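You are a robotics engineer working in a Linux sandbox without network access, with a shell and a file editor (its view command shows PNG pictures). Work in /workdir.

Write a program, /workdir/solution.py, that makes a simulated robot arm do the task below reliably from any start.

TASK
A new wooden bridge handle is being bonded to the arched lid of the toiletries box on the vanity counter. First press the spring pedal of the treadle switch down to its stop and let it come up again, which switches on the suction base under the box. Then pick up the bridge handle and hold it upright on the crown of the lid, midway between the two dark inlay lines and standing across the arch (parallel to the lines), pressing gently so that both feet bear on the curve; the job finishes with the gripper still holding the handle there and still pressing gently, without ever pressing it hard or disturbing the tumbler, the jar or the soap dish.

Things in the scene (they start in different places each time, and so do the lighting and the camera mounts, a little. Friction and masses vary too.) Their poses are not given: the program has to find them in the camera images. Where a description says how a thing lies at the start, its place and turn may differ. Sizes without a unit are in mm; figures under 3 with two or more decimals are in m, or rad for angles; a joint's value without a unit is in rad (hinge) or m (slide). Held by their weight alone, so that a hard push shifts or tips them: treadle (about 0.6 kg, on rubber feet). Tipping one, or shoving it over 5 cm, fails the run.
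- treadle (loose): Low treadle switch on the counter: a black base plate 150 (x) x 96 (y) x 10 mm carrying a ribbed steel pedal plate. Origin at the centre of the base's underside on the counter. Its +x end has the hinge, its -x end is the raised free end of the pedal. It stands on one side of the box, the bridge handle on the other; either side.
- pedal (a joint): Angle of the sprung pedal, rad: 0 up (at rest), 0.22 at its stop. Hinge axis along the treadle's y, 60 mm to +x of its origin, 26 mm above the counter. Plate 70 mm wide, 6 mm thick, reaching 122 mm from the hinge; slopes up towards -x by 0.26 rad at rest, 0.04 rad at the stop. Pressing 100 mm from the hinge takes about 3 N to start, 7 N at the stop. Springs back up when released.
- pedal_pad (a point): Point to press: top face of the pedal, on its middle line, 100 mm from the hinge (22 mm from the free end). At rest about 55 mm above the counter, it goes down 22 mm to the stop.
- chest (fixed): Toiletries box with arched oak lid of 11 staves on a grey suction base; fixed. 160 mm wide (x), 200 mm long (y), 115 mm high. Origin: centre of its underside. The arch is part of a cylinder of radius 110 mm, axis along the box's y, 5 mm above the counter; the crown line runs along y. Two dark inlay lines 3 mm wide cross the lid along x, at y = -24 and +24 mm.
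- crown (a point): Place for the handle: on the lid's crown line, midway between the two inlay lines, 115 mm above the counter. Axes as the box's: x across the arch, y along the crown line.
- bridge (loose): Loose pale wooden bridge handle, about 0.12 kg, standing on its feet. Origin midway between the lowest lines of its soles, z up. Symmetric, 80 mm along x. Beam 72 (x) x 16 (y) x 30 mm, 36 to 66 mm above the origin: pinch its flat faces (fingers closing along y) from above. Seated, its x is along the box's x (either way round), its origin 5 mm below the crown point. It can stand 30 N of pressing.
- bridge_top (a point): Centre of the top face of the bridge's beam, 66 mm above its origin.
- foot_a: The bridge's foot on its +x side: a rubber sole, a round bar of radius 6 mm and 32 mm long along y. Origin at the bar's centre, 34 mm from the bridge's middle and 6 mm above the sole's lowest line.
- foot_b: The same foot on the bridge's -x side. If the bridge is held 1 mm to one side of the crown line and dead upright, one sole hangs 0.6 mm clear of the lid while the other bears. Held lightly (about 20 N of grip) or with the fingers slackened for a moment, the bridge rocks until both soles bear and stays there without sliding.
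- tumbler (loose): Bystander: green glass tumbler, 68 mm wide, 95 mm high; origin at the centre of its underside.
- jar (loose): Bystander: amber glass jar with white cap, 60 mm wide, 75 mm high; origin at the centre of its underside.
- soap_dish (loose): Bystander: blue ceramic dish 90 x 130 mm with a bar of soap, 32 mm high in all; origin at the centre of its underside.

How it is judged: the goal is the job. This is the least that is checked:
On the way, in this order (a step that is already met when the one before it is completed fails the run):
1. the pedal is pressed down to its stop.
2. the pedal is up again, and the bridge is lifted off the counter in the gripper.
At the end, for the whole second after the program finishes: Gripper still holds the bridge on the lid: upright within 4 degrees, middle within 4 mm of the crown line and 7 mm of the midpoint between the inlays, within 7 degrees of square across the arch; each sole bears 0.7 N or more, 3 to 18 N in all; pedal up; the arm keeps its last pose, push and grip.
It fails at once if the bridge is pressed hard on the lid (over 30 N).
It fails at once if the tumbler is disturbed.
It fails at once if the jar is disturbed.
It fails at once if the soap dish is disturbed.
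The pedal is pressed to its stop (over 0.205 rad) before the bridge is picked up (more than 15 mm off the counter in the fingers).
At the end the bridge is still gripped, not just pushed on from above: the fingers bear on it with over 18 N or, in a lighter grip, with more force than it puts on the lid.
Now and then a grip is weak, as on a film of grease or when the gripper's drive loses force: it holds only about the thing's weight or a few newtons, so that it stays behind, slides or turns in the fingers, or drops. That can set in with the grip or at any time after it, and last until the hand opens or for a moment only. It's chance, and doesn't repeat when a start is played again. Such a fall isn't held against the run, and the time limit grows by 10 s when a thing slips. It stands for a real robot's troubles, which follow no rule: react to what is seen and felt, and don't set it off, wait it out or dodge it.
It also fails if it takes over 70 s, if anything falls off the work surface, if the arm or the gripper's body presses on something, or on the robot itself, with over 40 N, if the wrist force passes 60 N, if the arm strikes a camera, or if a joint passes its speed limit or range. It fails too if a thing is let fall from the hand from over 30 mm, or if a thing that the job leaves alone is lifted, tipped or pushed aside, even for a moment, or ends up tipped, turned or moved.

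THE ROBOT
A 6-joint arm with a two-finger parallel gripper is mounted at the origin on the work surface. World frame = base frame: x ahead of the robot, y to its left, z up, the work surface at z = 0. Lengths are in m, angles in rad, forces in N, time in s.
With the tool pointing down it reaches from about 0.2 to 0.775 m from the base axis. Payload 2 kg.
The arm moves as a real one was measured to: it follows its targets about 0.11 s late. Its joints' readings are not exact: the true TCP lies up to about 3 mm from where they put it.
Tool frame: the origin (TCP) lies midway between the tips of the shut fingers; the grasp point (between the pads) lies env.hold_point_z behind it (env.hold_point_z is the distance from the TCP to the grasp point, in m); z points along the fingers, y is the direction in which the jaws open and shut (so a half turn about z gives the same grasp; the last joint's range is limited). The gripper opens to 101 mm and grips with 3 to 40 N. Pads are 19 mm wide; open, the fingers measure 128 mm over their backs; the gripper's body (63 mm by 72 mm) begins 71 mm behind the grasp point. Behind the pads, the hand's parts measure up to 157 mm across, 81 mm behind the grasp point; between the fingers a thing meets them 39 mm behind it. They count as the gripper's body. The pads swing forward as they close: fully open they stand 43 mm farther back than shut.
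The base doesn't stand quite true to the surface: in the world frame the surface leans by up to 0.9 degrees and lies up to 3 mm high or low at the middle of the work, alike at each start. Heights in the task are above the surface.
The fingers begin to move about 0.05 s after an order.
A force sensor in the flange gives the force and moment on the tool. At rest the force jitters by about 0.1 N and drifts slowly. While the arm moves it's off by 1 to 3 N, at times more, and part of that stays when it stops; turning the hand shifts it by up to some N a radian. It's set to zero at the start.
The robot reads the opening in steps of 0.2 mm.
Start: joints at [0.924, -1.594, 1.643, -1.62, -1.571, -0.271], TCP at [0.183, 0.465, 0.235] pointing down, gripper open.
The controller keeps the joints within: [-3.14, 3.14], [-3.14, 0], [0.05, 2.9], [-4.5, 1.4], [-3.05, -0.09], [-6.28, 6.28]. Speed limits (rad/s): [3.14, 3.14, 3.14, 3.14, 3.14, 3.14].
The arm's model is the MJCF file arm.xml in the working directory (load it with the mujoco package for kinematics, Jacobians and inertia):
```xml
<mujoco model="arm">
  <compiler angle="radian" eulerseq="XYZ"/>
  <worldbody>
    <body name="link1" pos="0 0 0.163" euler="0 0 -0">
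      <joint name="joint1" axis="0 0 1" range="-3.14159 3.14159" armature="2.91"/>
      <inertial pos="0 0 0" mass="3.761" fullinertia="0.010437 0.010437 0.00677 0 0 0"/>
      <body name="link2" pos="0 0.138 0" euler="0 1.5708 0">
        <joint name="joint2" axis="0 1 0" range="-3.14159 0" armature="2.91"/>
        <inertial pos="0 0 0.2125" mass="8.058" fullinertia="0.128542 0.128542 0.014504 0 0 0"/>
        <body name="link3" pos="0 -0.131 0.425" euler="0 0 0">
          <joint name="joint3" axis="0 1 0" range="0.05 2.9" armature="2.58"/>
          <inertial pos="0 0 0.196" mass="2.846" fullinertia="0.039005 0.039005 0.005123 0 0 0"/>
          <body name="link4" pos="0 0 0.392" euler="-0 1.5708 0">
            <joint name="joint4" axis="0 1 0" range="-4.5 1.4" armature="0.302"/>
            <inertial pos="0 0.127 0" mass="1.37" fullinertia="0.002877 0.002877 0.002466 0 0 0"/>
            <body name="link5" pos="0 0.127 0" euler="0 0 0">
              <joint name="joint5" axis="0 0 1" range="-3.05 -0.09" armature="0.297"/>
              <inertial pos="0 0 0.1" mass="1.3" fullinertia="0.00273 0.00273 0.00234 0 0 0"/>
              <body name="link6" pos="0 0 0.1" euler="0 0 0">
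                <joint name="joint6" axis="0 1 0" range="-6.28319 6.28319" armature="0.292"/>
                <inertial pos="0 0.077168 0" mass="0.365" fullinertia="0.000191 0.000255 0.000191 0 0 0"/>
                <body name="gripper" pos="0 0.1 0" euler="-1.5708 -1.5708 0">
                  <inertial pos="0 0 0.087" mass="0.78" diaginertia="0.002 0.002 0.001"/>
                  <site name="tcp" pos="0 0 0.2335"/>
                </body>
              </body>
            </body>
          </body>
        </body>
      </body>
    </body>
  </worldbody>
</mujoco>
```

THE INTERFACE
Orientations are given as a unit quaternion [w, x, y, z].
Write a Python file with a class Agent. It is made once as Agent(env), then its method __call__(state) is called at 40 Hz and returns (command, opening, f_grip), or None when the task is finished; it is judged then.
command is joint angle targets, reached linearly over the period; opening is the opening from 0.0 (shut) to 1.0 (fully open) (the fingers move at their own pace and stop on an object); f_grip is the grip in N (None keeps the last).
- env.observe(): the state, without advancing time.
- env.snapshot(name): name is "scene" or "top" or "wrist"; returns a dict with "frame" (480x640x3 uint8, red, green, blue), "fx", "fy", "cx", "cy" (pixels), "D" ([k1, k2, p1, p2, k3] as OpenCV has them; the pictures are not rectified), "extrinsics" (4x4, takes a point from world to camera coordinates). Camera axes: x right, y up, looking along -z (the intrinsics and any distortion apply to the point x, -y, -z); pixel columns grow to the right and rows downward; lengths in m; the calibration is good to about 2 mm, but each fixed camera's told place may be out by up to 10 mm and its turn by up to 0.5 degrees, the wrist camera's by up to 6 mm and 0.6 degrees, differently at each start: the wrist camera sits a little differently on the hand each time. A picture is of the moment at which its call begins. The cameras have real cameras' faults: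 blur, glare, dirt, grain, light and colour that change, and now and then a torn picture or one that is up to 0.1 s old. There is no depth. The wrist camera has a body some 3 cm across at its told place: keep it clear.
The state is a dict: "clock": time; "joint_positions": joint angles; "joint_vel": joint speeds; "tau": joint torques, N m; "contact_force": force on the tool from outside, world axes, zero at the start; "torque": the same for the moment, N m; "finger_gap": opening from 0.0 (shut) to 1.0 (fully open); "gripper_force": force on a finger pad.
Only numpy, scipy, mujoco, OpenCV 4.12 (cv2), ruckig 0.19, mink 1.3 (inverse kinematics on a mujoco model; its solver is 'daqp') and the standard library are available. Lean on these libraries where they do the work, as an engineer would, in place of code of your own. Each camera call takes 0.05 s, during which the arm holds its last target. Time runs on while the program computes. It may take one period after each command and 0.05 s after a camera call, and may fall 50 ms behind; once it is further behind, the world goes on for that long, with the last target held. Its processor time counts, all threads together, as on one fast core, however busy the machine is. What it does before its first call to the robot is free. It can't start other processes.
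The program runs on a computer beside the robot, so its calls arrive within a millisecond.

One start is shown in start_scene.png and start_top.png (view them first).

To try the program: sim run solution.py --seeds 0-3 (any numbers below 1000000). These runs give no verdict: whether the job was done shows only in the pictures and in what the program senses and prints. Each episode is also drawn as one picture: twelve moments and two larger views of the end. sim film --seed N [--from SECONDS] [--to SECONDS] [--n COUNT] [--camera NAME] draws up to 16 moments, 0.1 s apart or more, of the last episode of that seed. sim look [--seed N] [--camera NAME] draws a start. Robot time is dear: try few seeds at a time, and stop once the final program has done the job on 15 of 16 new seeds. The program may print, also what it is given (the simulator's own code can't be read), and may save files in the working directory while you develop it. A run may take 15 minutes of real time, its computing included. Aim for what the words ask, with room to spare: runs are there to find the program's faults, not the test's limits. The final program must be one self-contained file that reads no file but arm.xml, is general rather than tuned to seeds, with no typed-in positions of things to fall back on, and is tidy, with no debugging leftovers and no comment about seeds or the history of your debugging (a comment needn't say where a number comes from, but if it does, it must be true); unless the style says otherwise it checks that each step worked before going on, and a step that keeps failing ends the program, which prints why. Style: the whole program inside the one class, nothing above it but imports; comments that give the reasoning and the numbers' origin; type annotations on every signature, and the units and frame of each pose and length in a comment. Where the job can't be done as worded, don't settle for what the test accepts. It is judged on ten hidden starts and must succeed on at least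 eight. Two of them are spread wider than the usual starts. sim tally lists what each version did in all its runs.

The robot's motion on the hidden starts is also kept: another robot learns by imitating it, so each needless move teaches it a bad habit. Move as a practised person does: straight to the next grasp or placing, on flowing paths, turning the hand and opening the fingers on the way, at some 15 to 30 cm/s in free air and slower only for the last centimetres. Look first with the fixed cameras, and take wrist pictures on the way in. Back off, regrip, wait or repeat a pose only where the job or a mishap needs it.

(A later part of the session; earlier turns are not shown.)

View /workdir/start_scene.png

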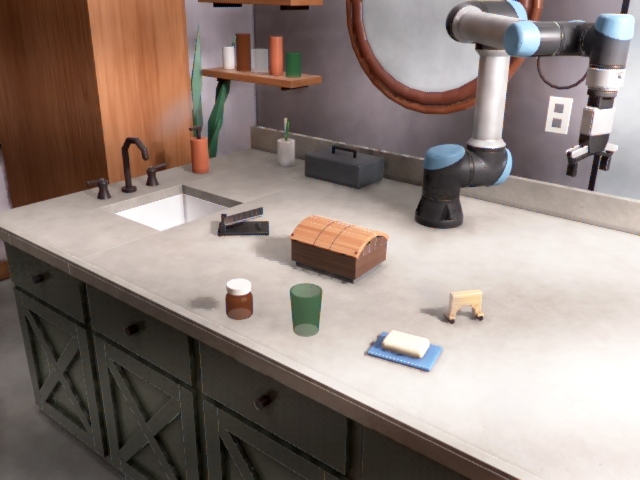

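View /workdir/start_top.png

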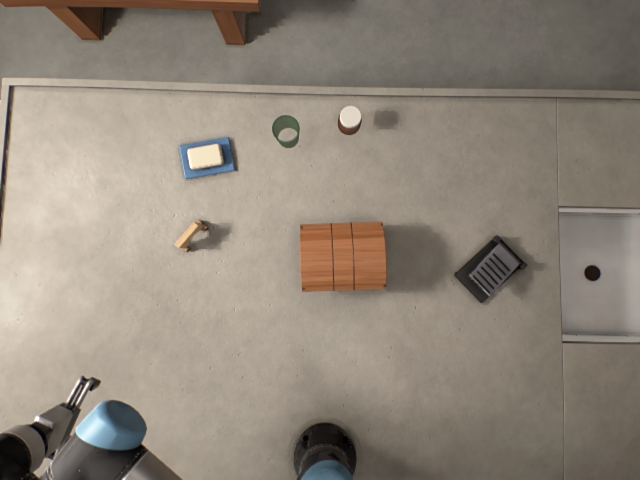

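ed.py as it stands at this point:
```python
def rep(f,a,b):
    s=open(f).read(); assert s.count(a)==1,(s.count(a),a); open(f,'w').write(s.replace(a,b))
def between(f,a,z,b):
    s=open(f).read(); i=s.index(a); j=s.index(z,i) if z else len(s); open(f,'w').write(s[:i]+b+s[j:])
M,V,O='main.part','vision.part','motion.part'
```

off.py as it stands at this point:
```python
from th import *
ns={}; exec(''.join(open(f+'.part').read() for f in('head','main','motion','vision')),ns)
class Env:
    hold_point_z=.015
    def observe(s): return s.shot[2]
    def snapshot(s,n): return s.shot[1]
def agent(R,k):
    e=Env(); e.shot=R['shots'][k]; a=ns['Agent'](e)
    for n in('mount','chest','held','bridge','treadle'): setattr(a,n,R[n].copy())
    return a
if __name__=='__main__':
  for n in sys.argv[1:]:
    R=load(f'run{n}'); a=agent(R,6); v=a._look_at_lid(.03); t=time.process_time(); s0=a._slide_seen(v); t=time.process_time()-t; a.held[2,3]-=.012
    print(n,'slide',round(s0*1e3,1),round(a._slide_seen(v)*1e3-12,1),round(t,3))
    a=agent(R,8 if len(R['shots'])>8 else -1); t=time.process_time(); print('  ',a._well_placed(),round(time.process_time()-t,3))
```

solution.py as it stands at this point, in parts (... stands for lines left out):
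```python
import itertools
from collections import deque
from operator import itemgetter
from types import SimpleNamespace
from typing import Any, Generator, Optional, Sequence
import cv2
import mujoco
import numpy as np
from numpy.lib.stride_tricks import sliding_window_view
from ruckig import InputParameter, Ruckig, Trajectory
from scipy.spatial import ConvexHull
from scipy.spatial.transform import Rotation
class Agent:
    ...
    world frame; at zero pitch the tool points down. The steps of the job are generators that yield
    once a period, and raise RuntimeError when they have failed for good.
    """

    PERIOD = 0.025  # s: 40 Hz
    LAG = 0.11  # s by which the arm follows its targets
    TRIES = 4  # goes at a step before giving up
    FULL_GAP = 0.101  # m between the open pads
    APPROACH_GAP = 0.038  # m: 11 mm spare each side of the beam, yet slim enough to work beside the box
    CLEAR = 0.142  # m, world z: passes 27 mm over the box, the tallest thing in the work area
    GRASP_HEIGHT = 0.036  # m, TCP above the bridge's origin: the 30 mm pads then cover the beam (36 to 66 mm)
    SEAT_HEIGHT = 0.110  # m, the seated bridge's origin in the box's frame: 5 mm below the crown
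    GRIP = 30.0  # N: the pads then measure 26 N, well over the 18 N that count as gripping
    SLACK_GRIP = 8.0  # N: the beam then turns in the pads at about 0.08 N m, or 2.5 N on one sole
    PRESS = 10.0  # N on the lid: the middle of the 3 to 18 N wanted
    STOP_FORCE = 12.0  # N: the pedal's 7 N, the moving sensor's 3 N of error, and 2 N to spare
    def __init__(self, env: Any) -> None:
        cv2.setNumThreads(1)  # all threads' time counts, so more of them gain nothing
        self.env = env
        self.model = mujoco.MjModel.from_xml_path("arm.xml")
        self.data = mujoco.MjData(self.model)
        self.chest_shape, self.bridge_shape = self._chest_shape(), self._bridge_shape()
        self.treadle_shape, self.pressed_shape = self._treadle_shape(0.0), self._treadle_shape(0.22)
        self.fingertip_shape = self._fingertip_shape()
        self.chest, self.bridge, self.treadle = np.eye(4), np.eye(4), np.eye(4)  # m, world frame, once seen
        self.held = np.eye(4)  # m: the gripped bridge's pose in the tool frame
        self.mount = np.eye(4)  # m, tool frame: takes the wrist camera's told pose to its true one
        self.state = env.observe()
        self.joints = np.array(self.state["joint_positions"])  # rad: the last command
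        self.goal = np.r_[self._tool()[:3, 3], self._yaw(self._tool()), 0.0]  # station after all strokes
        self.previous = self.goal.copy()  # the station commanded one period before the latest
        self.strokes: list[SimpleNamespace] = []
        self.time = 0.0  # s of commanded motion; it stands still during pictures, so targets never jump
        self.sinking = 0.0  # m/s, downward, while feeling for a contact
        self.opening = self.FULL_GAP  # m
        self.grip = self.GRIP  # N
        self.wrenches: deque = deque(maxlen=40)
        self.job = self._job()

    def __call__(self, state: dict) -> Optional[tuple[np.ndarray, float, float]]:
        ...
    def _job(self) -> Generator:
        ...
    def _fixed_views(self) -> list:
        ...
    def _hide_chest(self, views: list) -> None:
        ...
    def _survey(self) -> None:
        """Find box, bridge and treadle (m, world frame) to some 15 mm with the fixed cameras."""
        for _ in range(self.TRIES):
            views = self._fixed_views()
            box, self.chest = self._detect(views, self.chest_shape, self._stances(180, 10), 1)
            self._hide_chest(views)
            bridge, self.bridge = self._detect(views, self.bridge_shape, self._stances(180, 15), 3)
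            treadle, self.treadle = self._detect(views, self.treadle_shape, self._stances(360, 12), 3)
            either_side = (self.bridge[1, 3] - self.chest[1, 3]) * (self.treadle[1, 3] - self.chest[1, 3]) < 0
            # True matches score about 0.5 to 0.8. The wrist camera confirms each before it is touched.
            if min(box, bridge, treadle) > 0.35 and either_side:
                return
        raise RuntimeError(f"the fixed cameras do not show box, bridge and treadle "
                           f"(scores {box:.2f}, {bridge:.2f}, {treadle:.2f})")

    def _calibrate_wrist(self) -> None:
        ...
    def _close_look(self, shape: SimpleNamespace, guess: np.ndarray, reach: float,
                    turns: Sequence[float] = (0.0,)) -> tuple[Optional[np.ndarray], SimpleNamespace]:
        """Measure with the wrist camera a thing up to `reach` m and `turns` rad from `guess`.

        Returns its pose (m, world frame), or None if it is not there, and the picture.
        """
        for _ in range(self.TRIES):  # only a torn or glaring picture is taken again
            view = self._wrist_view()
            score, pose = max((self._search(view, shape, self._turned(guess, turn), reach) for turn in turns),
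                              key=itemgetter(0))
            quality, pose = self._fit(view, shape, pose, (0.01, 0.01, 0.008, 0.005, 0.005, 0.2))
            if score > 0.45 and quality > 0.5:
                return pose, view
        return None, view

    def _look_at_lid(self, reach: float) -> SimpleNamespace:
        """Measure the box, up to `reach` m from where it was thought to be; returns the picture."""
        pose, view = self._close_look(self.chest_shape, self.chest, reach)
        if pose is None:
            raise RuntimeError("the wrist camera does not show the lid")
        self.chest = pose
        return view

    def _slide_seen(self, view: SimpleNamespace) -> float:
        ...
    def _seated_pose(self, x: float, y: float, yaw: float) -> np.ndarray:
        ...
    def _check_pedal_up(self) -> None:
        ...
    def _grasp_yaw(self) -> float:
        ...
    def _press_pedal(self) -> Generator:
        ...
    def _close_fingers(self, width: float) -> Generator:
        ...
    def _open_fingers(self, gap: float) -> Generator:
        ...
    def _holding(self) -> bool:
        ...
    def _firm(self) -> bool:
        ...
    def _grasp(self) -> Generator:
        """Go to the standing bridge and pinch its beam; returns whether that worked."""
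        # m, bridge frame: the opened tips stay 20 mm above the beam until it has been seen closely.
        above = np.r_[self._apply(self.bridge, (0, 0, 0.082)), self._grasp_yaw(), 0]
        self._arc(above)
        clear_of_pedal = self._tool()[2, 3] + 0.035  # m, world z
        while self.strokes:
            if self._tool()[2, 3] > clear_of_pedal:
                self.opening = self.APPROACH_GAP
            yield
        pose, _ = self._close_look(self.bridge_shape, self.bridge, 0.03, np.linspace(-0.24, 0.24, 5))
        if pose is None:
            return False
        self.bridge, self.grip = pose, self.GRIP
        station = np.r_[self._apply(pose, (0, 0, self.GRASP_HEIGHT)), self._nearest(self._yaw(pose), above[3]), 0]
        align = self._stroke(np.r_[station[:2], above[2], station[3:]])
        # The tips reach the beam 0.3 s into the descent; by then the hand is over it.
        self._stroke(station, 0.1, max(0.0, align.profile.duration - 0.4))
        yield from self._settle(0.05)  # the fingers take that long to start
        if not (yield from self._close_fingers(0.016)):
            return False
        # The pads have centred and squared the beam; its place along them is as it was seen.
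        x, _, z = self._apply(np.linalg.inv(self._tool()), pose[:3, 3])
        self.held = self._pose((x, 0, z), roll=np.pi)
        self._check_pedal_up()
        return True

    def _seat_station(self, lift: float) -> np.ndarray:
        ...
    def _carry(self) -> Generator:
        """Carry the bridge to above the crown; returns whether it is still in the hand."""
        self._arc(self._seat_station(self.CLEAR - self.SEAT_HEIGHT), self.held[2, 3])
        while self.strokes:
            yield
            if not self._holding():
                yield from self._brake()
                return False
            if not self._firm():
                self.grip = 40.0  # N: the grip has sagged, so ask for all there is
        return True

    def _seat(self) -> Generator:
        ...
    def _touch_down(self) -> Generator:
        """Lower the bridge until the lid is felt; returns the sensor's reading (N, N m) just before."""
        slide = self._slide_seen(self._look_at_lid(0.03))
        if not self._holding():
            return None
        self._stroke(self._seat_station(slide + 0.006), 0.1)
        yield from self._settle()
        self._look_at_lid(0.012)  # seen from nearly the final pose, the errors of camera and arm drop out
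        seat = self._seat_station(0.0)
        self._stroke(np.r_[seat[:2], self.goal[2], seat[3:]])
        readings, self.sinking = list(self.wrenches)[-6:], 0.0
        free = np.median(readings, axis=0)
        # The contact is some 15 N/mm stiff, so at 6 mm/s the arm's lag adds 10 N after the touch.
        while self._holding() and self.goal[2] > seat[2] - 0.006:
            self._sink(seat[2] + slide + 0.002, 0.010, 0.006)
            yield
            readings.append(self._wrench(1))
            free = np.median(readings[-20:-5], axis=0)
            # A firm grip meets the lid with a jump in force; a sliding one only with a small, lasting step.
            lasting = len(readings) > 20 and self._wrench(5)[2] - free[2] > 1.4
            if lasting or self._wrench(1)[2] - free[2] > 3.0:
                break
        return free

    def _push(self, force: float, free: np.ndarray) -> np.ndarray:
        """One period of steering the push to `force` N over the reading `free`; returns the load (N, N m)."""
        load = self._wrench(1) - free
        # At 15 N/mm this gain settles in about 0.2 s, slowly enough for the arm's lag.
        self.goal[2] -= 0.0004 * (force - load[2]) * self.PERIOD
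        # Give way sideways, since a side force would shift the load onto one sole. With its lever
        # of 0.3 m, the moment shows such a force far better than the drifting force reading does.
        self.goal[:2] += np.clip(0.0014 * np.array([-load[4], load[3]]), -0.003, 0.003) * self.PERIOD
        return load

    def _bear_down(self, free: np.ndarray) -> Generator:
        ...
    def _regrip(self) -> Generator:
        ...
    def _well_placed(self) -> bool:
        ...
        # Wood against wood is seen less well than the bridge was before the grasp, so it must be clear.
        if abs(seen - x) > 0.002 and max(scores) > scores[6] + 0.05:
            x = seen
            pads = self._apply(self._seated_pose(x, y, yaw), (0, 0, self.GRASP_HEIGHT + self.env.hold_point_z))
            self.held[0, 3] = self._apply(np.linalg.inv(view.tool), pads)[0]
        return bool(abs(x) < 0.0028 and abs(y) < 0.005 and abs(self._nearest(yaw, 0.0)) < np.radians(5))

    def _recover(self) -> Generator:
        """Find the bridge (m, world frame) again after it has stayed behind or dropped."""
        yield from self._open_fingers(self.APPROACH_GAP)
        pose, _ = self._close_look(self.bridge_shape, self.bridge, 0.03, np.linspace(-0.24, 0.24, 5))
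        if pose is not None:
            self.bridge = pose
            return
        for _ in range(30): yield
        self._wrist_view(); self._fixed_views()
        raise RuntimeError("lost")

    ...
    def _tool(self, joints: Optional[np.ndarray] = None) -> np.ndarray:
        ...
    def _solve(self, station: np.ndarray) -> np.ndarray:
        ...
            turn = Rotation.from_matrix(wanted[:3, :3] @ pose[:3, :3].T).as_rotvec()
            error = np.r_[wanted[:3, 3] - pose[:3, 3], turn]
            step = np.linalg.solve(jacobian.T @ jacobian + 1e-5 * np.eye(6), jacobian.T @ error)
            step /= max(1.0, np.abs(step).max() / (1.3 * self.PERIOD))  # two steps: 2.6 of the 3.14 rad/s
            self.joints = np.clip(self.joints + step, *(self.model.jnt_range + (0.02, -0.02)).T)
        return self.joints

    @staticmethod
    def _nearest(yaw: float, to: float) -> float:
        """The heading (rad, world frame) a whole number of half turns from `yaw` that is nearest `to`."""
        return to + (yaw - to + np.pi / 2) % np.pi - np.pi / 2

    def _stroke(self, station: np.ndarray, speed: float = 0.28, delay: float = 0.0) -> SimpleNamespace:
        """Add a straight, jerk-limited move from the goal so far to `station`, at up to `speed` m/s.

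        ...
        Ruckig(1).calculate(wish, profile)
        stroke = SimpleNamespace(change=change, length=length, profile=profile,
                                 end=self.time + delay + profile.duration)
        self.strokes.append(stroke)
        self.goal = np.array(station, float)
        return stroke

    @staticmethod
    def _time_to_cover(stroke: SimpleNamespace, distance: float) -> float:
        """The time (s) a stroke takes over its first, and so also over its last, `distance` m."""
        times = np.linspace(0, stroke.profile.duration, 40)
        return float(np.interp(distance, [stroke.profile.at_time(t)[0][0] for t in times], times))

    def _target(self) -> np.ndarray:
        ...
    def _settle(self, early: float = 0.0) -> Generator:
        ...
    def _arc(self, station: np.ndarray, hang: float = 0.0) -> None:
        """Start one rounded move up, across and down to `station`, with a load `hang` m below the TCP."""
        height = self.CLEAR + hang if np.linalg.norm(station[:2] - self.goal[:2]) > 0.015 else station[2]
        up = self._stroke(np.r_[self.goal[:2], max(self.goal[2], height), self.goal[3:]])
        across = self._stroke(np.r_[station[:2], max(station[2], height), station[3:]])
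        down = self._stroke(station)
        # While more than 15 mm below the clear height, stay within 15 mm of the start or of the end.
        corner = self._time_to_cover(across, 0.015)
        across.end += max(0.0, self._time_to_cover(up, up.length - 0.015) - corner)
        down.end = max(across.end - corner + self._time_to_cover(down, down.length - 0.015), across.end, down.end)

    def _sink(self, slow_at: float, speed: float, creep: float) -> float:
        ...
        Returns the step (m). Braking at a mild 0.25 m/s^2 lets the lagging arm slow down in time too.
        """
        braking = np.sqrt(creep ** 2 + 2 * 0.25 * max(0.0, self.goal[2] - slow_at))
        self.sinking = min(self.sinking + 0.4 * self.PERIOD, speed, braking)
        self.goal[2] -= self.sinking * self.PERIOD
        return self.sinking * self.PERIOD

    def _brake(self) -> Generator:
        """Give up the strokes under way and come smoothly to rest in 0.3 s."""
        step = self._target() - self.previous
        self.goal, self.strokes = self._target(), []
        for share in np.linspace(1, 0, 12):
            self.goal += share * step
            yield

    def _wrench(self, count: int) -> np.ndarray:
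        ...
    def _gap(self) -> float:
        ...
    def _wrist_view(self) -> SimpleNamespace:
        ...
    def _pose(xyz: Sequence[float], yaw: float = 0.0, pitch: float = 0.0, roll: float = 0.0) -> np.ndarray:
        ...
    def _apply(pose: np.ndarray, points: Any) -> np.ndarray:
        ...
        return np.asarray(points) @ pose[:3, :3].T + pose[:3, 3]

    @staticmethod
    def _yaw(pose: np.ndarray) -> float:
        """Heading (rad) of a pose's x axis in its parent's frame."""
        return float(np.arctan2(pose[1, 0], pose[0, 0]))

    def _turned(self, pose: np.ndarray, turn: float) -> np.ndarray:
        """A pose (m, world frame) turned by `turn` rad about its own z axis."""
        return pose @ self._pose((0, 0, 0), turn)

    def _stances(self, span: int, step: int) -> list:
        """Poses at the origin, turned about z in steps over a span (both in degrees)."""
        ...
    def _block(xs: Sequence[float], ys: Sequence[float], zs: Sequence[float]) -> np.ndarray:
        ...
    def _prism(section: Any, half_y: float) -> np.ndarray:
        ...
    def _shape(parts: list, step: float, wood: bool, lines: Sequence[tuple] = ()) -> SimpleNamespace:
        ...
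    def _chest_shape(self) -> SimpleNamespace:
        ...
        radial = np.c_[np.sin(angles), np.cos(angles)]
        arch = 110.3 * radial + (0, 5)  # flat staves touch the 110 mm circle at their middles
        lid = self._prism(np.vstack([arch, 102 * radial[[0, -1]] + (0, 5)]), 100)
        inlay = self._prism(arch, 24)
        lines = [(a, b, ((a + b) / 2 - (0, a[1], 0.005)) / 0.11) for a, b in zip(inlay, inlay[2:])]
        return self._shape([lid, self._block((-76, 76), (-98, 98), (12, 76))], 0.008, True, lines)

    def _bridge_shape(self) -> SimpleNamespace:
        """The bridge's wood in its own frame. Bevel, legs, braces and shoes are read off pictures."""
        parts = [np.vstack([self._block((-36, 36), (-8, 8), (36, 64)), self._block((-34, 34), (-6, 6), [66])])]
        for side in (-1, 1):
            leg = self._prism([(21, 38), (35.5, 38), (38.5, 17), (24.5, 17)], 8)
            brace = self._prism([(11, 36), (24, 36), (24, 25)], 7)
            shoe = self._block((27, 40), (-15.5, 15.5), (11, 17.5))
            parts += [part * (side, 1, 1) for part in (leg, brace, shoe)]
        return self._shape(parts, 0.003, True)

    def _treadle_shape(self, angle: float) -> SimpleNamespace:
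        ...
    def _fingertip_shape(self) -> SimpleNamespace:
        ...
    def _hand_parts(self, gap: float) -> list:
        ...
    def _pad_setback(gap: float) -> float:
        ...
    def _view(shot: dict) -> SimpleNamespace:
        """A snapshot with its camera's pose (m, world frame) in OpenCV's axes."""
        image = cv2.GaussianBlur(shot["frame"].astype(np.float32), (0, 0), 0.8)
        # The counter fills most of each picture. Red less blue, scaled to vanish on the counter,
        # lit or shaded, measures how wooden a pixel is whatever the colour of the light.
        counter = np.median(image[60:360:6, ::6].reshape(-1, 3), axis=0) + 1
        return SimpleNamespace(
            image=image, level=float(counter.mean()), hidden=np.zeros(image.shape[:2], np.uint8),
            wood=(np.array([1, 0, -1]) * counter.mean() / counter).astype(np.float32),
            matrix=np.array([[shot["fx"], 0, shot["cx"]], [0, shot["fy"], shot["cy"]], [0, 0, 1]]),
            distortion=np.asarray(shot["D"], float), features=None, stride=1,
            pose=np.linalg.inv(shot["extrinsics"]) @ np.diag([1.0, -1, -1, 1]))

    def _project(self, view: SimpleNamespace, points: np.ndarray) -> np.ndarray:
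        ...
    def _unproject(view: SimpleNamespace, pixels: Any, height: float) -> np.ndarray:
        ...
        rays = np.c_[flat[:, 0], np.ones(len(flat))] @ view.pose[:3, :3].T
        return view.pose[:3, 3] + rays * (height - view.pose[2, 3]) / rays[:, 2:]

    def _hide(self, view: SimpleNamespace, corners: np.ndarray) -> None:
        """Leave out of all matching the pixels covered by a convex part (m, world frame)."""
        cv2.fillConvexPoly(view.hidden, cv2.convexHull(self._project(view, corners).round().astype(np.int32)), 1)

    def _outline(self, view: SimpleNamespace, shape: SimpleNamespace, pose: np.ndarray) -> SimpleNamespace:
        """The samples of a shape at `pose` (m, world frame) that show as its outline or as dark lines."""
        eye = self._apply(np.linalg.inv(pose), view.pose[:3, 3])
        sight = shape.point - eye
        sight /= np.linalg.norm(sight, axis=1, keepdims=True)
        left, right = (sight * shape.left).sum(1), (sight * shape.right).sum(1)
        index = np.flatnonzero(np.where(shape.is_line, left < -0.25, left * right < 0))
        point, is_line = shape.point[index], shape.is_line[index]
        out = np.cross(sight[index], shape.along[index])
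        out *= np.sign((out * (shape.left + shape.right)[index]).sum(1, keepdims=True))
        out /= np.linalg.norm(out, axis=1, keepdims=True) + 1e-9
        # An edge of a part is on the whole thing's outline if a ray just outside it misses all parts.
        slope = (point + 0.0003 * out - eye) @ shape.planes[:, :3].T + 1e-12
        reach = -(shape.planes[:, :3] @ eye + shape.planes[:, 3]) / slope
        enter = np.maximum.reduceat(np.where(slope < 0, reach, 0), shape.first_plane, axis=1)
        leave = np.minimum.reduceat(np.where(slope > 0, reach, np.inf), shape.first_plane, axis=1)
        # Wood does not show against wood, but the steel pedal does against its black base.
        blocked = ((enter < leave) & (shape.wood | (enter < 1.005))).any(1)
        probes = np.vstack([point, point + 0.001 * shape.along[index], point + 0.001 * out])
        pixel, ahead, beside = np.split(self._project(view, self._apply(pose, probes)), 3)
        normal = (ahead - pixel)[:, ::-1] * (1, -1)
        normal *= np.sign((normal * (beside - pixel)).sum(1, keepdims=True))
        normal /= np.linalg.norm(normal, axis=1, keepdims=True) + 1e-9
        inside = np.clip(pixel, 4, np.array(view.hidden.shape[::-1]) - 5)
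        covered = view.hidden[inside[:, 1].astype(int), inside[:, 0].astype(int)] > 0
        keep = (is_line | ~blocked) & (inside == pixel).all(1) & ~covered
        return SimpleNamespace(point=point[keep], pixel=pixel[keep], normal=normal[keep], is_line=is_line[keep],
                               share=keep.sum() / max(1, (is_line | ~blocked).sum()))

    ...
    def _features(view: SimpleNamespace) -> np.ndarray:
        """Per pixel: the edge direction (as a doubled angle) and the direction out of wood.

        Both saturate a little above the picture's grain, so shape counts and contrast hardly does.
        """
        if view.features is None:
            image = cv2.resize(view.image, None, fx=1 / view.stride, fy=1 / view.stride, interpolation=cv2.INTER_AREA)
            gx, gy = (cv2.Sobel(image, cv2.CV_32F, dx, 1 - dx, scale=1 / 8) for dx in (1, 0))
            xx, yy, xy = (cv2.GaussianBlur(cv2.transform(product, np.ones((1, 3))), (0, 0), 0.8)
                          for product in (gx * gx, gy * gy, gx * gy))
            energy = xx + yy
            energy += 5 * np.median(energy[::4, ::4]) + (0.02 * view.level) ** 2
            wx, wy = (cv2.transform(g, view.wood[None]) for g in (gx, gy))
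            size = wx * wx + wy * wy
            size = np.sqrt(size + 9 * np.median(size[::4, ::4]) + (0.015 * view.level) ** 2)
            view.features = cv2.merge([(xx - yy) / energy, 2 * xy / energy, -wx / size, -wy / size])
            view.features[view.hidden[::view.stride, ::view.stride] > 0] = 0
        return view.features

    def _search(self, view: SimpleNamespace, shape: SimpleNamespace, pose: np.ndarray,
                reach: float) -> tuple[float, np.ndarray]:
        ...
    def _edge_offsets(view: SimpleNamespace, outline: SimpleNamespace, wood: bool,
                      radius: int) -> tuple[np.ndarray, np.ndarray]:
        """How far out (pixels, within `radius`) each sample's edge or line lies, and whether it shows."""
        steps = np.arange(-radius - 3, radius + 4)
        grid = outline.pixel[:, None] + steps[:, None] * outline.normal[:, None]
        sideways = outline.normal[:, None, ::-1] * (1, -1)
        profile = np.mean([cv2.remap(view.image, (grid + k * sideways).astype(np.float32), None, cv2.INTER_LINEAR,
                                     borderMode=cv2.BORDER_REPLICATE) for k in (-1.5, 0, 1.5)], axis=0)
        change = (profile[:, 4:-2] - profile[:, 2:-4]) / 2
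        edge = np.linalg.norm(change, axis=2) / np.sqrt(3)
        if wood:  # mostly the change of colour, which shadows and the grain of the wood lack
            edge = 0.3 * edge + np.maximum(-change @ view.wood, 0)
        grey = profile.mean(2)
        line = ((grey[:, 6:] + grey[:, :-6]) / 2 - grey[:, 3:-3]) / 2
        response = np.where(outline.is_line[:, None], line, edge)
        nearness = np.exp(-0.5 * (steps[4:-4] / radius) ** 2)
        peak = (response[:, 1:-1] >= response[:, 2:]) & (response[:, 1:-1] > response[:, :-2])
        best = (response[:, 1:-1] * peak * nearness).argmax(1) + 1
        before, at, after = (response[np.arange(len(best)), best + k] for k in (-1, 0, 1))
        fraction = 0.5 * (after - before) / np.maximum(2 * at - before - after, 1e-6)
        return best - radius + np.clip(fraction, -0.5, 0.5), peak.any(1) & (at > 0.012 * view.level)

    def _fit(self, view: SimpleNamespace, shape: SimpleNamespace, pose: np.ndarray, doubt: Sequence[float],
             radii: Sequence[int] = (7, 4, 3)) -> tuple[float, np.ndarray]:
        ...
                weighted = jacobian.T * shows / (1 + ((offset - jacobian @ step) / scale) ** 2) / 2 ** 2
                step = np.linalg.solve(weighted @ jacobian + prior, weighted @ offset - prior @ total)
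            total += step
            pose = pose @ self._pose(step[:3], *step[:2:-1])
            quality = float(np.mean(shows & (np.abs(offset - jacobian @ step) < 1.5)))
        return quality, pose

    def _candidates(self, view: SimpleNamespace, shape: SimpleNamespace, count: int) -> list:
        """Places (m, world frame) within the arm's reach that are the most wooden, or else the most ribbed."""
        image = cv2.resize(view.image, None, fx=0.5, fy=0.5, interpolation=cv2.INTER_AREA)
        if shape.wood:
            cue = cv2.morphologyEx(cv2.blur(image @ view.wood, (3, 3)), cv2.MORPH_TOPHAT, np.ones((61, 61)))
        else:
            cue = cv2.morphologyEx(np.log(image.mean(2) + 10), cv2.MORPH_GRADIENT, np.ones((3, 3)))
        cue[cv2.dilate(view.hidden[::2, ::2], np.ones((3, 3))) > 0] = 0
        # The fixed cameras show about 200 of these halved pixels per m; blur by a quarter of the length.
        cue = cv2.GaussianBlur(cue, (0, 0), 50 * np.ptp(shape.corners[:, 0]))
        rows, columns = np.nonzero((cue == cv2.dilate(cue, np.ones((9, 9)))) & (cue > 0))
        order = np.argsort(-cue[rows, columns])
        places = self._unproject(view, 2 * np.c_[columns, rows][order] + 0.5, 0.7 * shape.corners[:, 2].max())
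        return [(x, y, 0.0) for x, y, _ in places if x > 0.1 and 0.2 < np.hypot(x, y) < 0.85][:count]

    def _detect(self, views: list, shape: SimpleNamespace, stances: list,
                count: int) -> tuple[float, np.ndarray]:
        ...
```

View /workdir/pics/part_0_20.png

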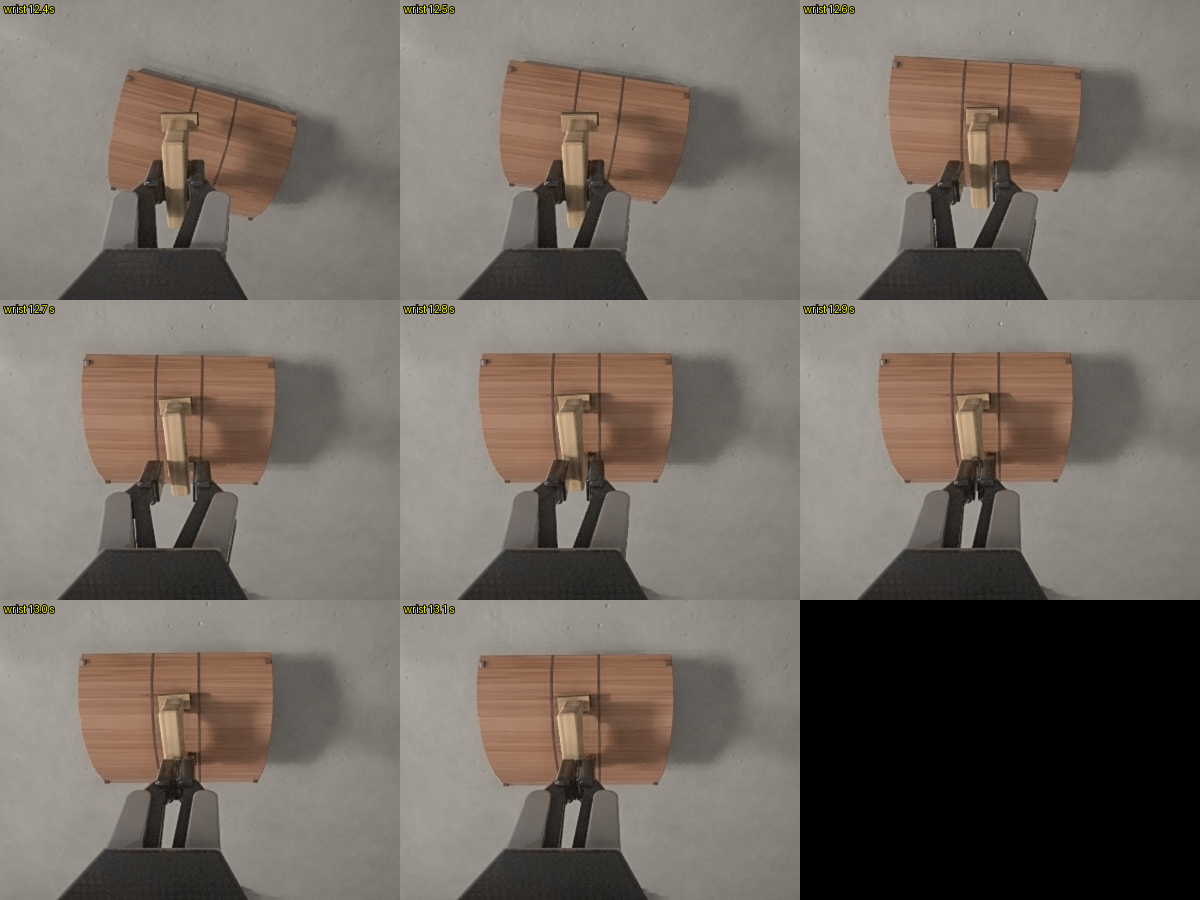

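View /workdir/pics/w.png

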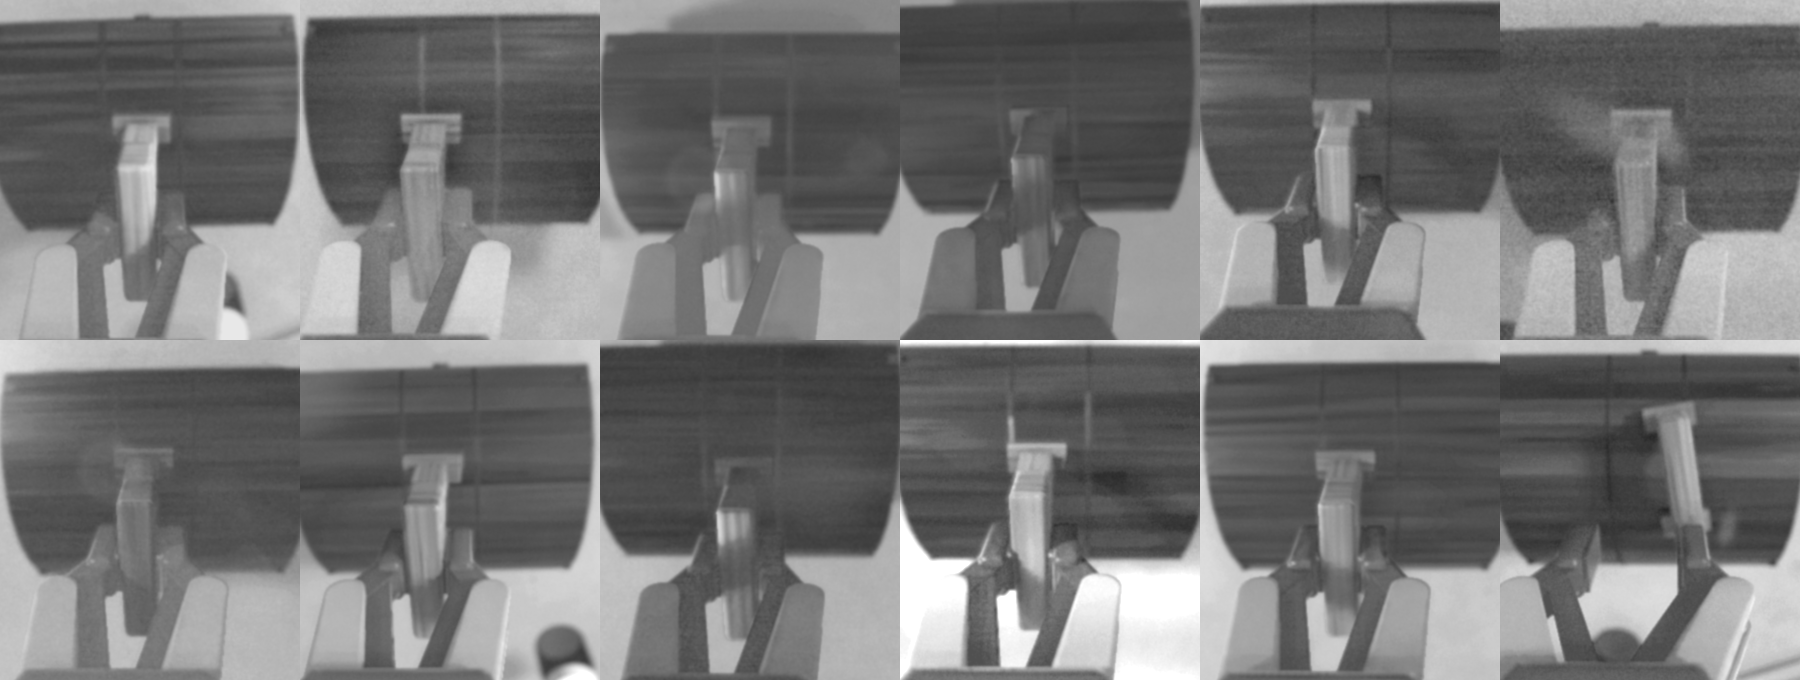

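```bash
cd /workdir; python - <<'E'
from ed import *
# ---- vision
rep(V,"wood=(np.array([1, 0, -1]) * counter.mean() / counter).astype(np.float32),","wood=cv2.transform(image, np.array([[1, 0, -1]]) * counter.mean() / counter),")
rep(V,'''            image = cv2.resize(view.image, None, fx=1 / view.stride, fy=1 / view.stride, interpolation=cv2.INTER_AREA)
            gx, gy = (cv2.Sobel(image, cv2.CV_32F, dx, 1 - dx, scale=1 / 8) for dx in (1, 0))
''','''            small = [cv2.resize(image, None, fx=1 / view.stride, fy=1 / view.stride, interpolation=cv2.INTER_AREA)
                     for image in (view.image, view.wood)]
            gx, gy, wx, wy = (cv2.Sobel(image, cv2.CV_32F, dx, 1 - dx, scale=1 / 8)
                              for image in small for dx in (1, 0))
''')
rep(V,"            wx, wy = (cv2.transform(g, view.wood[None]) for g in (gx, gy))\n","")
between(V,"        profile = np.mean([cv2.remap","        grey = ",'''        maps = [(grid + k * sideways).astype(np.float32) for k in (-1.5, 0, 1.5)]  # averaged against grain
        profile, wooden = (np.mean([cv2.remap(image, m, None, cv2.INTER_LINEAR, borderMode=cv2.BORDER_REPLICATE)
                                    for m in maps], axis=0) for image in (view.image, view.wood))
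        edge = np.linalg.norm(profile[:, 4:-2] - profile[:, 2:-4], axis=2) / 2 / np.sqrt(3)
        if wood:  # mostly the change of colour, which shadows and the grain of the wood lack
            edge = 0.3 * edge + np.maximum(wooden[:, 2:-4] - wooden[:, 4:-2], 0) / 2
''')
rep(V,'''    def _outline(''','''    def _ignore_oak(self, view: SimpleNamespace) -> None:
        """Make only the bridge's pale wood count as wood: it has more green to its red than the lid has."""
        spots = self._apply(self.chest, self._block(range(-20, 21, 5), range(-80, 81, 10), [114]))  # m, world
        columns, rows = np.clip(self._project(view, spots), 0, np.array(view.hidden.shape[::-1]) - 1).astype(int).T
        oak = np.median(view.image[rows, columns], axis=0) + 1
        pale = cv2.transform(view.image, np.array([[-1, 1, 0]]) * 2 * view.level / oak)
        view.wood, view.features = np.minimum(view.wood, pale), None

    def _outline(''')
between(V,"    def _bridge_shape","        parts = [np.vstack",'''    def _bridge_shape(self, tip: float = 0.0, on_side: bool = False) -> SimpleNamespace:
        """The bridge's wood. Bevel, legs, braces and shoes are read off pictures.

        It has tipped by `tip` rad towards +x, onto its end or its side. The shape's origin is on
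        the surface under the beam's middle, with z up; upright, that is the bridge's own frame.
        """
''')
rep(V,"        return self._shape(parts, 0.003, True)\n",'''        stance = self._pose((0, 0, 0), pitch=tip) @ self._pose((0, 0, -0.051), on_side * np.pi / 2)
        stance[2, 3] -= self._apply(stance, np.vstack(parts + [(0, 0, 0)]))[:, 2].min()
        shape = self._shape([self._apply(stance, part) for part in parts], 0.003, True)
        shape.tip, shape.on_side, shape.stance = tip, on_side, stance
        return shape
''')
between(V,"    def _candidates",None,'''    def _candidates(self, view: SimpleNamespace, shape: SimpleNamespace, count: int, floor: float) -> list:
        """Places (m, world frame, at z = `floor`) in reach that are the most wooden, or else the most ribbed."""
        cue = cv2.resize(view.wood if shape.wood else view.image, None, fx=0.5, fy=0.5, interpolation=cv2.INTER_AREA)
        if shape.wood:
            cue = cv2.morphologyEx(cv2.blur(cue, (3, 3)), cv2.MORPH_TOPHAT, np.ones((61, 61)))
        else:
            cue = cv2.morphologyEx(np.log(cue.mean(2) + 10), cv2.MORPH_GRADIENT, np.ones((3, 3)))
        cue[cv2.dilate(view.hidden[::2, ::2], np.ones((3, 3))) > 0] = 0
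        # The fixed cameras show about 200 of these halved pixels per m; blur by a quarter of the length.
        cue = cv2.GaussianBlur(cue, (0, 0), 50 * np.ptp(shape.corners[:, 0]) * view.stride)
        rows, columns = np.nonzero((cue == cv2.dilate(cue, np.ones((9, 9)))) & (cue > 0))
        pixels = 2 * np.c_[columns, rows][np.argsort(-cue[rows, columns])] + 0.5
        places = self._unproject(view, pixels, floor + 0.7 * shape.corners[:, 2].max()) if len(pixels) else []
        return [(x, y, floor) for x, y, _ in places if x > 0.1 and 0.2 < np.hypot(x, y) < 0.85][:count]

    def _detect(self, views: list, shape: SimpleNamespace, yaws: Sequence[int], count: int,
                floor: float = 0.0) -> tuple[float, np.ndarray]:
        """Find a thing resting at world z = `floor` m, trying `count` places a view and `yaws` (degrees).

        Returns the score (0..1) and the pose (m, world frame).
        """
        level = (0.01, 0.01, 1e-4, 1e-4, 1e-4, 0.2)
        best = (0.0, np.eye(4))
        for first, view in enumerate(views):  # glare or the box may spoil a view, so each gets to propose
            for place in self._candidates(view, shape, count, floor):
                tries = [self._search(view, shape, self._pose(place, yaw), 0.03) for yaw in np.radians(yaws)]
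                for score, pose in sorted(tries, key=itemgetter(0), reverse=True)[:3]:
                    if score < 0.6 * best[0]:
                        break
                    scores, poses = np.zeros(len(views)), {}
                    for k in np.roll(range(len(views)), -first):  # 30 mm covers the cameras' errors of mounting
                        pose = self._search(views[k], shape, pose, 0.002 if k == first else 0.03)[1]
                        pose = poses[k] = self._fit(views[k], shape, pose, level, (3 * view.stride, 2))[1]
                        scores[k] = self._search(views[k], shape, pose, 0.002)[0]
                    score = float(np.sqrt(np.mean(scores ** 2)))
                    if score > best[0]:  # the first view gives the better place, unless it hardly shows the thing
                        best = (score, poses[0 if scores[0] > 0.5 * scores.max() else scores.argmax()])
        return best
''')
between(V,"    def _turned(","    @staticmethod\n    def _block(","")
# ---- motion
rep(O,'''    def _brake(''','''    def _guarded(self, early: float = 0.0, loaded: bool = False) -> Generator:
        """Like _settle, but stop dead on meeting something or, if `loaded`, on losing the bridge.

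        Returns whether the move was completed.
        """
        for _ in self._settle(early):
            yield
            # 6 N: twice the moving sensor's error.
            if self._wrench(1)[2] - self._wrench(20)[2] > 6 or (loaded and not self._holding()):
                self.goal, self.strokes = self._target(), []
                self.goal[2] = max(self.goal[2], self._tool()[2, 3] + 0.001)
                return False
        return True

    def _feel_down(self, slow_at: float, lowest: float) -> Generator:
        """Lower the held bridge until it meets something, expected from world z = `slow_at` to `lowest` m.

        Returns the sensor's reading (N, N m, world axes) just before the touch.
        """
        readings, self.sinking = list(self.wrenches)[-6:], 0.0
        free = np.median(readings, axis=0)
        while self._holding() and self.goal[2] > lowest:
            # The contact is some 15 N/mm stiff, so at 6 mm/s the arm's lag adds 10 N after the touch.
            self._sink(slow_at, 0.010, 0.006)
            yield
            readings.append(self._wrench(1))
            free = np.median(readings[-20:-5], axis=0)
            # A firm grip lands with a jump in force; a sliding one only with a small, lasting step.
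            lasting = len(readings) > 20 and self._wrench(5)[2] - free[2] > 1.4
            if lasting or self._wrench(1)[2] - free[2] > 3.0:
                break
        return free

    def _brake(''')
# ---- main
s=open(M).read()
s=s.replace("self._stances(180, 10)","range(-90, 90, 10)").replace("self._stances(180, 15)","range(-90, 90, 15)").replace("self._stances(360, 12)","range(-180, 180, 12)")
open(M,'w').write(s)
rep(M,'''            score, pose = max((self._search(view, shape, self._turned(guess, turn), reach) for turn in turns),
                              key=itemgetter(0))
''','''            if guess[2, 3] > self.SEAT_HEIGHT / 2:  # it rests on the lid
                self._ignore_oak(view)
            score, pose = max((self._search(view, shape, guess @ self._pose((0, 0, 0), turn), reach)
                               for turn in turns), key=itemgetter(0))
''')
rep(M,"        self.chest = pose\n        return view","        self.chest = pose\n        self._ignore_oak(view)\n        return view")
rep(M,"        self.fingertip_shape = self._fingertip_shape()\n",'''        self.fingertip_shape = self._fingertip_shape()
        # Fallen over, the bridge rests on its feet, which stand out, and on the top of its beam.
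        self.fallen_shapes = [self._bridge_shape(np.radians(99), True), self._bridge_shape(np.radians(95))]
''')
rep(M,"        self.previous = self.goal.copy()","        self.aside = self.goal.copy()  # the starting station, where the arm hides nothing from the cameras\n        self.previous = self.goal.copy()")
rep(M,"        self._arc(self._seat_station(self.CLEAR - self.SEAT_HEIGHT), self.held[2, 3])","        # It ends 20 mm over the seat: a bridge that slides there meets the lid before it leaves the pads.\n        self._arc(self._seat_station(0.020), self.held[2, 3])")
between(M,"        slide = self._slide_seen(","    def _push(",'''        slide = self._slide_seen(self._look_at_lid(0.03))
        self._stroke(self._seat_station(slide + 0.006), 0.06)
        if not (yield from self._guarded(loaded=True)) and self._holding():
            self._stroke(self.goal + (0, 0, 0.004, 0, 0))  # it hangs lower than it seemed to
            yield from self._settle()
        self._look_at_lid(0.012)  # seen from nearly the final pose, the errors of camera and arm drop out
        seat = self._seat_station(0.0)
        self._stroke(np.r_[seat[:2], self.goal[2], seat[3:]])
        return (yield from self._feel_down(seat[2] + slide + 0.002, seat[2] - 0.006))

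''')
rep(M,'''        yield from self._settle(0.05)  # the fingers take that long to start
        if not (yield from self._close_fingers(0.016)):''','''        # The fingers take 0.05 s to start, so they are told that much early.
        if not ((yield from self._guarded(0.05)) and (yield from self._close_fingers(0.016))):''')
rep(M,"self._close_look(self.bridge_shape, self.bridge, 0.03, np.linspace(-0.24, 0.24, 5))\n        if pose is None","self._close_look(self.bridge_shape, self.bridge, 0.03, self.TURNS)\n        if pose is None")
rep(M,"    FULL_GAP =","    TURNS = (-0.24, -0.12, 0.0, 0.12, 0.24)  # rad: the fixed cameras may misjudge the small bridge's turn so far\n    FULL_GAP =")
between(M,"    def _recover(",None,'''    # ------------------------------------------------------------------ after a mishap

    def _recover(self) -> Generator:
        """Find the bridge again after it has stayed behind or dropped, and stand it up if it has fallen."""
        yield from self._open_fingers(max(self.APPROACH_GAP, self._gap()))
        pose, _ = self._close_look(self.bridge_shape, self.bridge, 0.03, self.TURNS)
        if pose is not None:
            self.bridge = pose
            return
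        score = 0.0
        lid, view = self._close_look(self.chest_shape, self.chest, 0.03)
        if lid is not None:
            self.chest = lid
            self._ignore_oak(view)
            score, pose, shape = self._detect_bridge([view], lid[2, 3] + self.SEAT_HEIGHT)
            score *= self._distance_to_chest(pose[None, :3, 3]) == 0
        if score > 0.4 and shape is self.bridge_shape:
            self.bridge = pose
            return
        self._arc(self.aside)
        yield from self._settle()
        views = self._fixed_views()
        place = self._free_place(views[0])
        if score <= 0.4:
            self._hide_chest(views)
            score, pose, shape = self._detect_bridge(views, 0.0)
        if score < 0.3 or np.hypot(*pose[:2, 3]) > 0.775:
            raise RuntimeError("the bridge has dropped out of sight or out of reach")
        if shape is self.bridge_shape:
            self.bridge = pose
            return
        print("The bridge has fallen over: standing it up.")
        pose = yield from self._move_fallen(shape, pose, place)
        if pose is not None:
            yield from self._stand_up(shape, pose)
        yield from self._open_fingers(min(self._gap() + 0.016, self.FULL_GAP))
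        self._stroke(np.r_[self.goal[:2], max(self.goal[2], self.CLEAR), self.goal[3:]])
        yield from self._settle()
        self.opening = self.APPROACH_GAP

    def _detect_bridge(self, views: list, floor: float) -> tuple[float, np.ndarray, SimpleNamespace]:
        """Score, pose (m, world frame) and shape of the bridge, standing or fallen, at world z = `floor` m."""
        return max(((*self._detect(views, shape, range(-180, 180, 15), 2, floor), shape)
                    for shape in (self.bridge_shape, *self.fallen_shapes)), key=itemgetter(0))

    def _distance_to_chest(self, points: np.ndarray) -> float:
        """The least level distance (m) of some points (m, world frame) from the box."""
        outside = np.abs(self._apply(np.linalg.inv(self.chest), points)[:, :2]) - (0.080, 0.100)
        return float(np.linalg.norm(np.maximum(outside, 0), axis=1).min())

    def _free_place(self, top: SimpleNamespace) -> np.ndarray:
        """The pose (m, world frame) on the counter with the most room for the hand to lean either way along x.

        Whatever shows an edge from above counts as in the way. Its x is square to the line from
        the base, as the wrist leans most freely that way.
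        """
        rows, columns = np.nonzero(np.linalg.norm(self._features(top)[..., :2], axis=2) > 0.75)
        clutter = KDTree(self._unproject(top, np.c_[columns, rows], 0.0))
        places = [self._pose((radius * np.cos(bearing), radius * np.sin(bearing), 0), bearing + np.pi / 2)
                  for radius in np.linspace(0.28, 0.5, 12) for bearing in np.linspace(-0.9, 0.9, 19)]
        strip = self._block(range(-200, 201, 40), [0], [0])  # the leaning hand is low for 200 mm
        return places[np.argmax([clutter.query(self._apply(place, strip))[0].min() for place in places])]

    def _pinch(self, tips: np.ndarray, yaw: float, pitch: float, width: float) -> Generator:
        """Pinch something `width` m thick with the fingertips at `tips` (m, world frame); returns success."""
        self.opening, self.grip = width + 0.014, 40.0  # N: held off its balance, it needs the full grip
        tcp = self._apply(self._pose(tips, yaw, pitch, np.pi), (0, 0, self._pad_setback(width)))
        self._stroke(np.r_[tcp + (0, 0, 0.055), yaw, pitch])
        yield from self._settle(0.15)
        self._stroke(np.r_[tcp, yaw, pitch], 0.04)
        return (yield from self._guarded()) and (yield from self._close_fingers(width))

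    def _put_down(self, move: np.ndarray) -> Generator:
        """Move the held bridge by `move` (m, world frame) and set it on the counter by feel."""
        tool = move @ self._tool()
        bearing = np.arctan2(tool[1, 3], tool[0, 3])
        yaw = bearing + (self._yaw(tool) - bearing + np.pi) % (2 * np.pi) - np.pi  # the last joint stays unwound
        self._stroke(self.goal + (0, 0, 0.06, 0, 0))  # room to turn it
        yield from self._settle(0.3)
        self._arc(np.r_[tool[:3, 3] + (0, 0, 0.012), yaw, -np.arcsin(tool[2, 0])], 0.05)
        yield from self._settle()
        yield from self._feel_down(tool[2, 3] + 0.004, tool[2, 3] - 0.012)

    def _look_at_fallen(self, shape: SimpleNamespace, guess: np.ndarray, yaw: float) -> Generator:
        """Measure the fallen bridge from 50 mm above it, heading `yaw` rad; its pose (m, world frame) or None."""
        self._arc(np.r_[guess[:2, 3], max(self.CLEAR, guess[2, 3] + shape.corners[:, 2].max() + 0.05), yaw, 0])
        yield from self._settle(-self.LAG)
        return self._close_look(shape, guess, 0.03, self.TURNS)[0]

    def _move_fallen(self, shape: SimpleNamespace, guess: np.ndarray, place: np.ndarray) -> Generator:
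        """Lay the fallen bridge at `place`, either way round; returns its pose (both m, world frame) or None."""
        # Pinches from above as (heading in the shape's frame, rad; thickness, m; height of the tips, m).
        pinches = [(np.pi / 2, 0.030, 0.006), (0.0, 0.072, 0.006)] if shape.on_side else [(0.0, 0.016, 0.045)]
        room = [self._distance_to_chest(self._apply(guess @ self._pose((0, 0, 0), turn),
                                                    np.vstack(self._hand_parts(width + 0.014))))
                for turn, width, _ in pinches]
        if max(room) < 0.003 and guess[2, 3] < self.SEAT_HEIGHT / 2:
            raise RuntimeError("the bridge has fallen too close to the box for the hand to get at it")
        turn, width, height = pinches[np.argmax(np.minimum(room, 0.015))]
        yaw = self._nearest(self._yaw(guess) + turn, self.goal[3])
        pose = yield from self._look_at_fallen(shape, guess, yaw)
        if pose is None or not (yield from self._pinch(self._apply(pose, (0, 0, height)),
                                                       self._nearest(self._yaw(pose) + turn, yaw), 0.0, width)):
            return None
        laid = self._pose(place[:3, 3], self._nearest(self._yaw(place), self._yaw(pose)))
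        yield from self._put_down(laid @ np.linalg.inv(pose))
        yield from self._open_fingers(width + 0.014)
        return laid

    def _stand_up(self, shape: SimpleNamespace, guess: np.ndarray) -> Generator:
        """Pinch the fallen bridge with the hand leaning one way, and set it down leaning the other way."""
        # The camera is on the upper side for the pinch, which is the lower of the two poses.
        bearing = np.arctan2(guess[1, 3], guess[0, 3])
        yaw = bearing + (self._yaw(guess) - bearing) % (2 * np.pi) - np.pi
        pose = yield from self._look_at_fallen(shape, guess, yaw)
        # m, shape's frame: just past the beam's middle, and with the pads' corners 4 mm off the counter.
        width, tips = (0.072, (-0.006, 0, 0.0115)) if shape.on_side else (0.016, (-0.008, 0, 0.032))
        if pose is not None and (yield from self._pinch(self._apply(pose, tips), self._nearest(self._yaw(pose), yaw),
                                                        -shape.tip / 2, width)):
            self.bridge = pose @ self._pose((0, 0, 0), shape.on_side * np.pi / 2)
            yield from self._put_down(self.bridge @ np.linalg.inv(pose @ shape.stance))

''')
rep(M,'''        self._stroke(self.goal + (0, 0, 0.06, 0, 0))  # room to turn it
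        yield from self._settle(0.3)
''','')
rep(O,"        height = self.CLEAR + hang if np.linalg.norm(station[:2] - self.goal[:2]) > 0.015 else station[2]\n",'''        change = np.abs(station - self.goal)
        height = self.CLEAR + hang if np.hypot(*change[:2]) > 0.015 or change[3:].max() > 0.3 else station[2]
''')
rep(V,".round().astype(np.int32)), 1)\n",".round().astype(np.int32)), 1)\n        view.features = None\n")
rep('off.py',"agent(R,6)","agent(R,7)"); rep('off.py',"8 if len(R['shots'])>8","9 if len(R['shots'])>9")
E
OMP_NUM_THREADS=1 python off.py 0 1 4 5 6 7 8 9 10 11 12 13; cat > off2.py <<'E'
from off import *
for n in(21,24,25):
    R=load(f'run{n}'); a=agent(R,-3); t=time.process_time()
    lid,v=a._close_look(a.chest_shape,a.chest,.03); a.chest=lid; a._ignore_oak(v)
    for sh in(a.bridge_shape,*a.fallen_shapes):
        s,p=a._detect([v],sh,range(-180,180,15),2,lid[2,3]+.11); print(n,'lid',round(s,2),desc(np.linalg.inv(lid)@p),round(time.process_time()-t,2))
    vs=[a._view(s) for _,s,_ in R['shots'][-2:]]; print(desc(a._free_place(a._view(R['shots'][0][1])))); a._hide_chest(vs)
    for sh in(a.bridge_shape,*a.fallen_shapes):
        s,p=a._detect(vs,sh,range(-180,180,15),2); print(n,'fix',round(s,2),desc(p))
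E
OMP_NUM_THREADS=1 python off2.py
```

```text
0 slide 0.4 0.0 0.042
SEEN 0.5 -0.6 [0.11 0.11 0.11 0.17 0.38 0.46 0.43 0.39 0.18 0.18 0.2  0.14 0.14]
   True 0.049
1 slide 0.7 -0.3 0.041
SEEN -0.2 -0.2 [0.19 0.2  0.28 0.41 0.42 0.44 0.62 0.6  0.43 0.39 0.38 0.32 0.33]
   True 0.049
4 slide 0.0 -1.3 0.042
SEEN 0.4 -0.3 [0.22 0.23 0.23 0.22 0.27 0.48 0.47 0.38 0.29 0.25 0.26 0.26 0.24]
   True 0.052
5 slide 0.0 0.0 0.041
SEEN 0.4 0.7 [0.15 0.19 0.24 0.25 0.32 0.52 0.55 0.53 0.37 0.37 0.37 0.36 0.31]
   True 0.048
6 slide 1.9 -1.1 0.041
SEEN 0.4 0.7 [0.26 0.25 0.29 0.29 0.43 0.48 0.5  0.42 0.37 0.27 0.23 0.16 0.14]
   True 0.049
7 slide 0.0 -0.5 0.041
SEEN 0.1 -0.1 [0.1  0.13 0.2  0.21 0.23 0.52 0.51 0.38 0.32 0.29 0.26 0.25 0.22]
   True 0.046
8 slide 0.0 -0.7 0.04
SEEN -0.1 -0.7 [0.1  0.12 0.18 0.21 0.24 0.44 0.45 0.36 0.34 0.3  0.23 0.21 0.17]
   True 0.047
9 slide 0.0 -0.5 0.039
SEEN 0.3 0.5 [0.13 0.16 0.2  0.31 0.33 0.37 0.46 0.37 0.35 0.26 0.21 0.2  0.21]
   True 0.049
10 slide 0.0 -2.4 0.041
SEEN 0.3 -0.7 [0.19 0.21 0.28 0.37 0.43 0.58 0.58 0.51 0.36 0.26 0.24 0.16 0.14]
   True 0.046
11 slide 0.0 -2.1 0.04
SEEN 0.3 -0.3 [0.14 0.18 0.19 0.17 0.3  0.45 0.44 0.27 0.24 0.24 0.19 0.18 0.2 ]
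   True 0.047
12 slide 3.1 3.1 0.039
SEEN 0.2 -0.2 [0.14 0.18 0.25 0.27 0.33 0.54 0.54 0.49 0.4  0.35 0.37 0.28 0.28]
   True 0.048
13 slide 0.0 -1.7 0.04
SEEN 0.1 -0.9 [0.16 0.23 0.28 0.31 0.5  0.57 0.56 0.46 0.34 0.27 0.27 0.25 0.26]
   True 0.046
21 lid 0.28 [136.  218.4 109.9 -69.4  -0.2   0.1] 0.13
21 lid 0.43 [ -31.  -155.9  110.3  124.2    0.2   -0.1] 0.22
21 lid 0.29 [ -55.4  192.5  109.4 -160.2    0.1    0.2] 0.32
Traceback (most recent call last):
  File "/workdir/off2.py", line 7, in <module>
    vs=[a._view(s) for _,s,_ in R['shots'][-2:]]; print(desc(a._free_place(a._view(R['shots'][0][1])))); a._hide_chest(vs)
                                                             ~~~~~~~~~~~~~^^^^^^^^^^^^^^^^^^^^^^^^^^^
  File "<string>", line 459, in _free_place
NameError: name 'KDTree' is not defined
```

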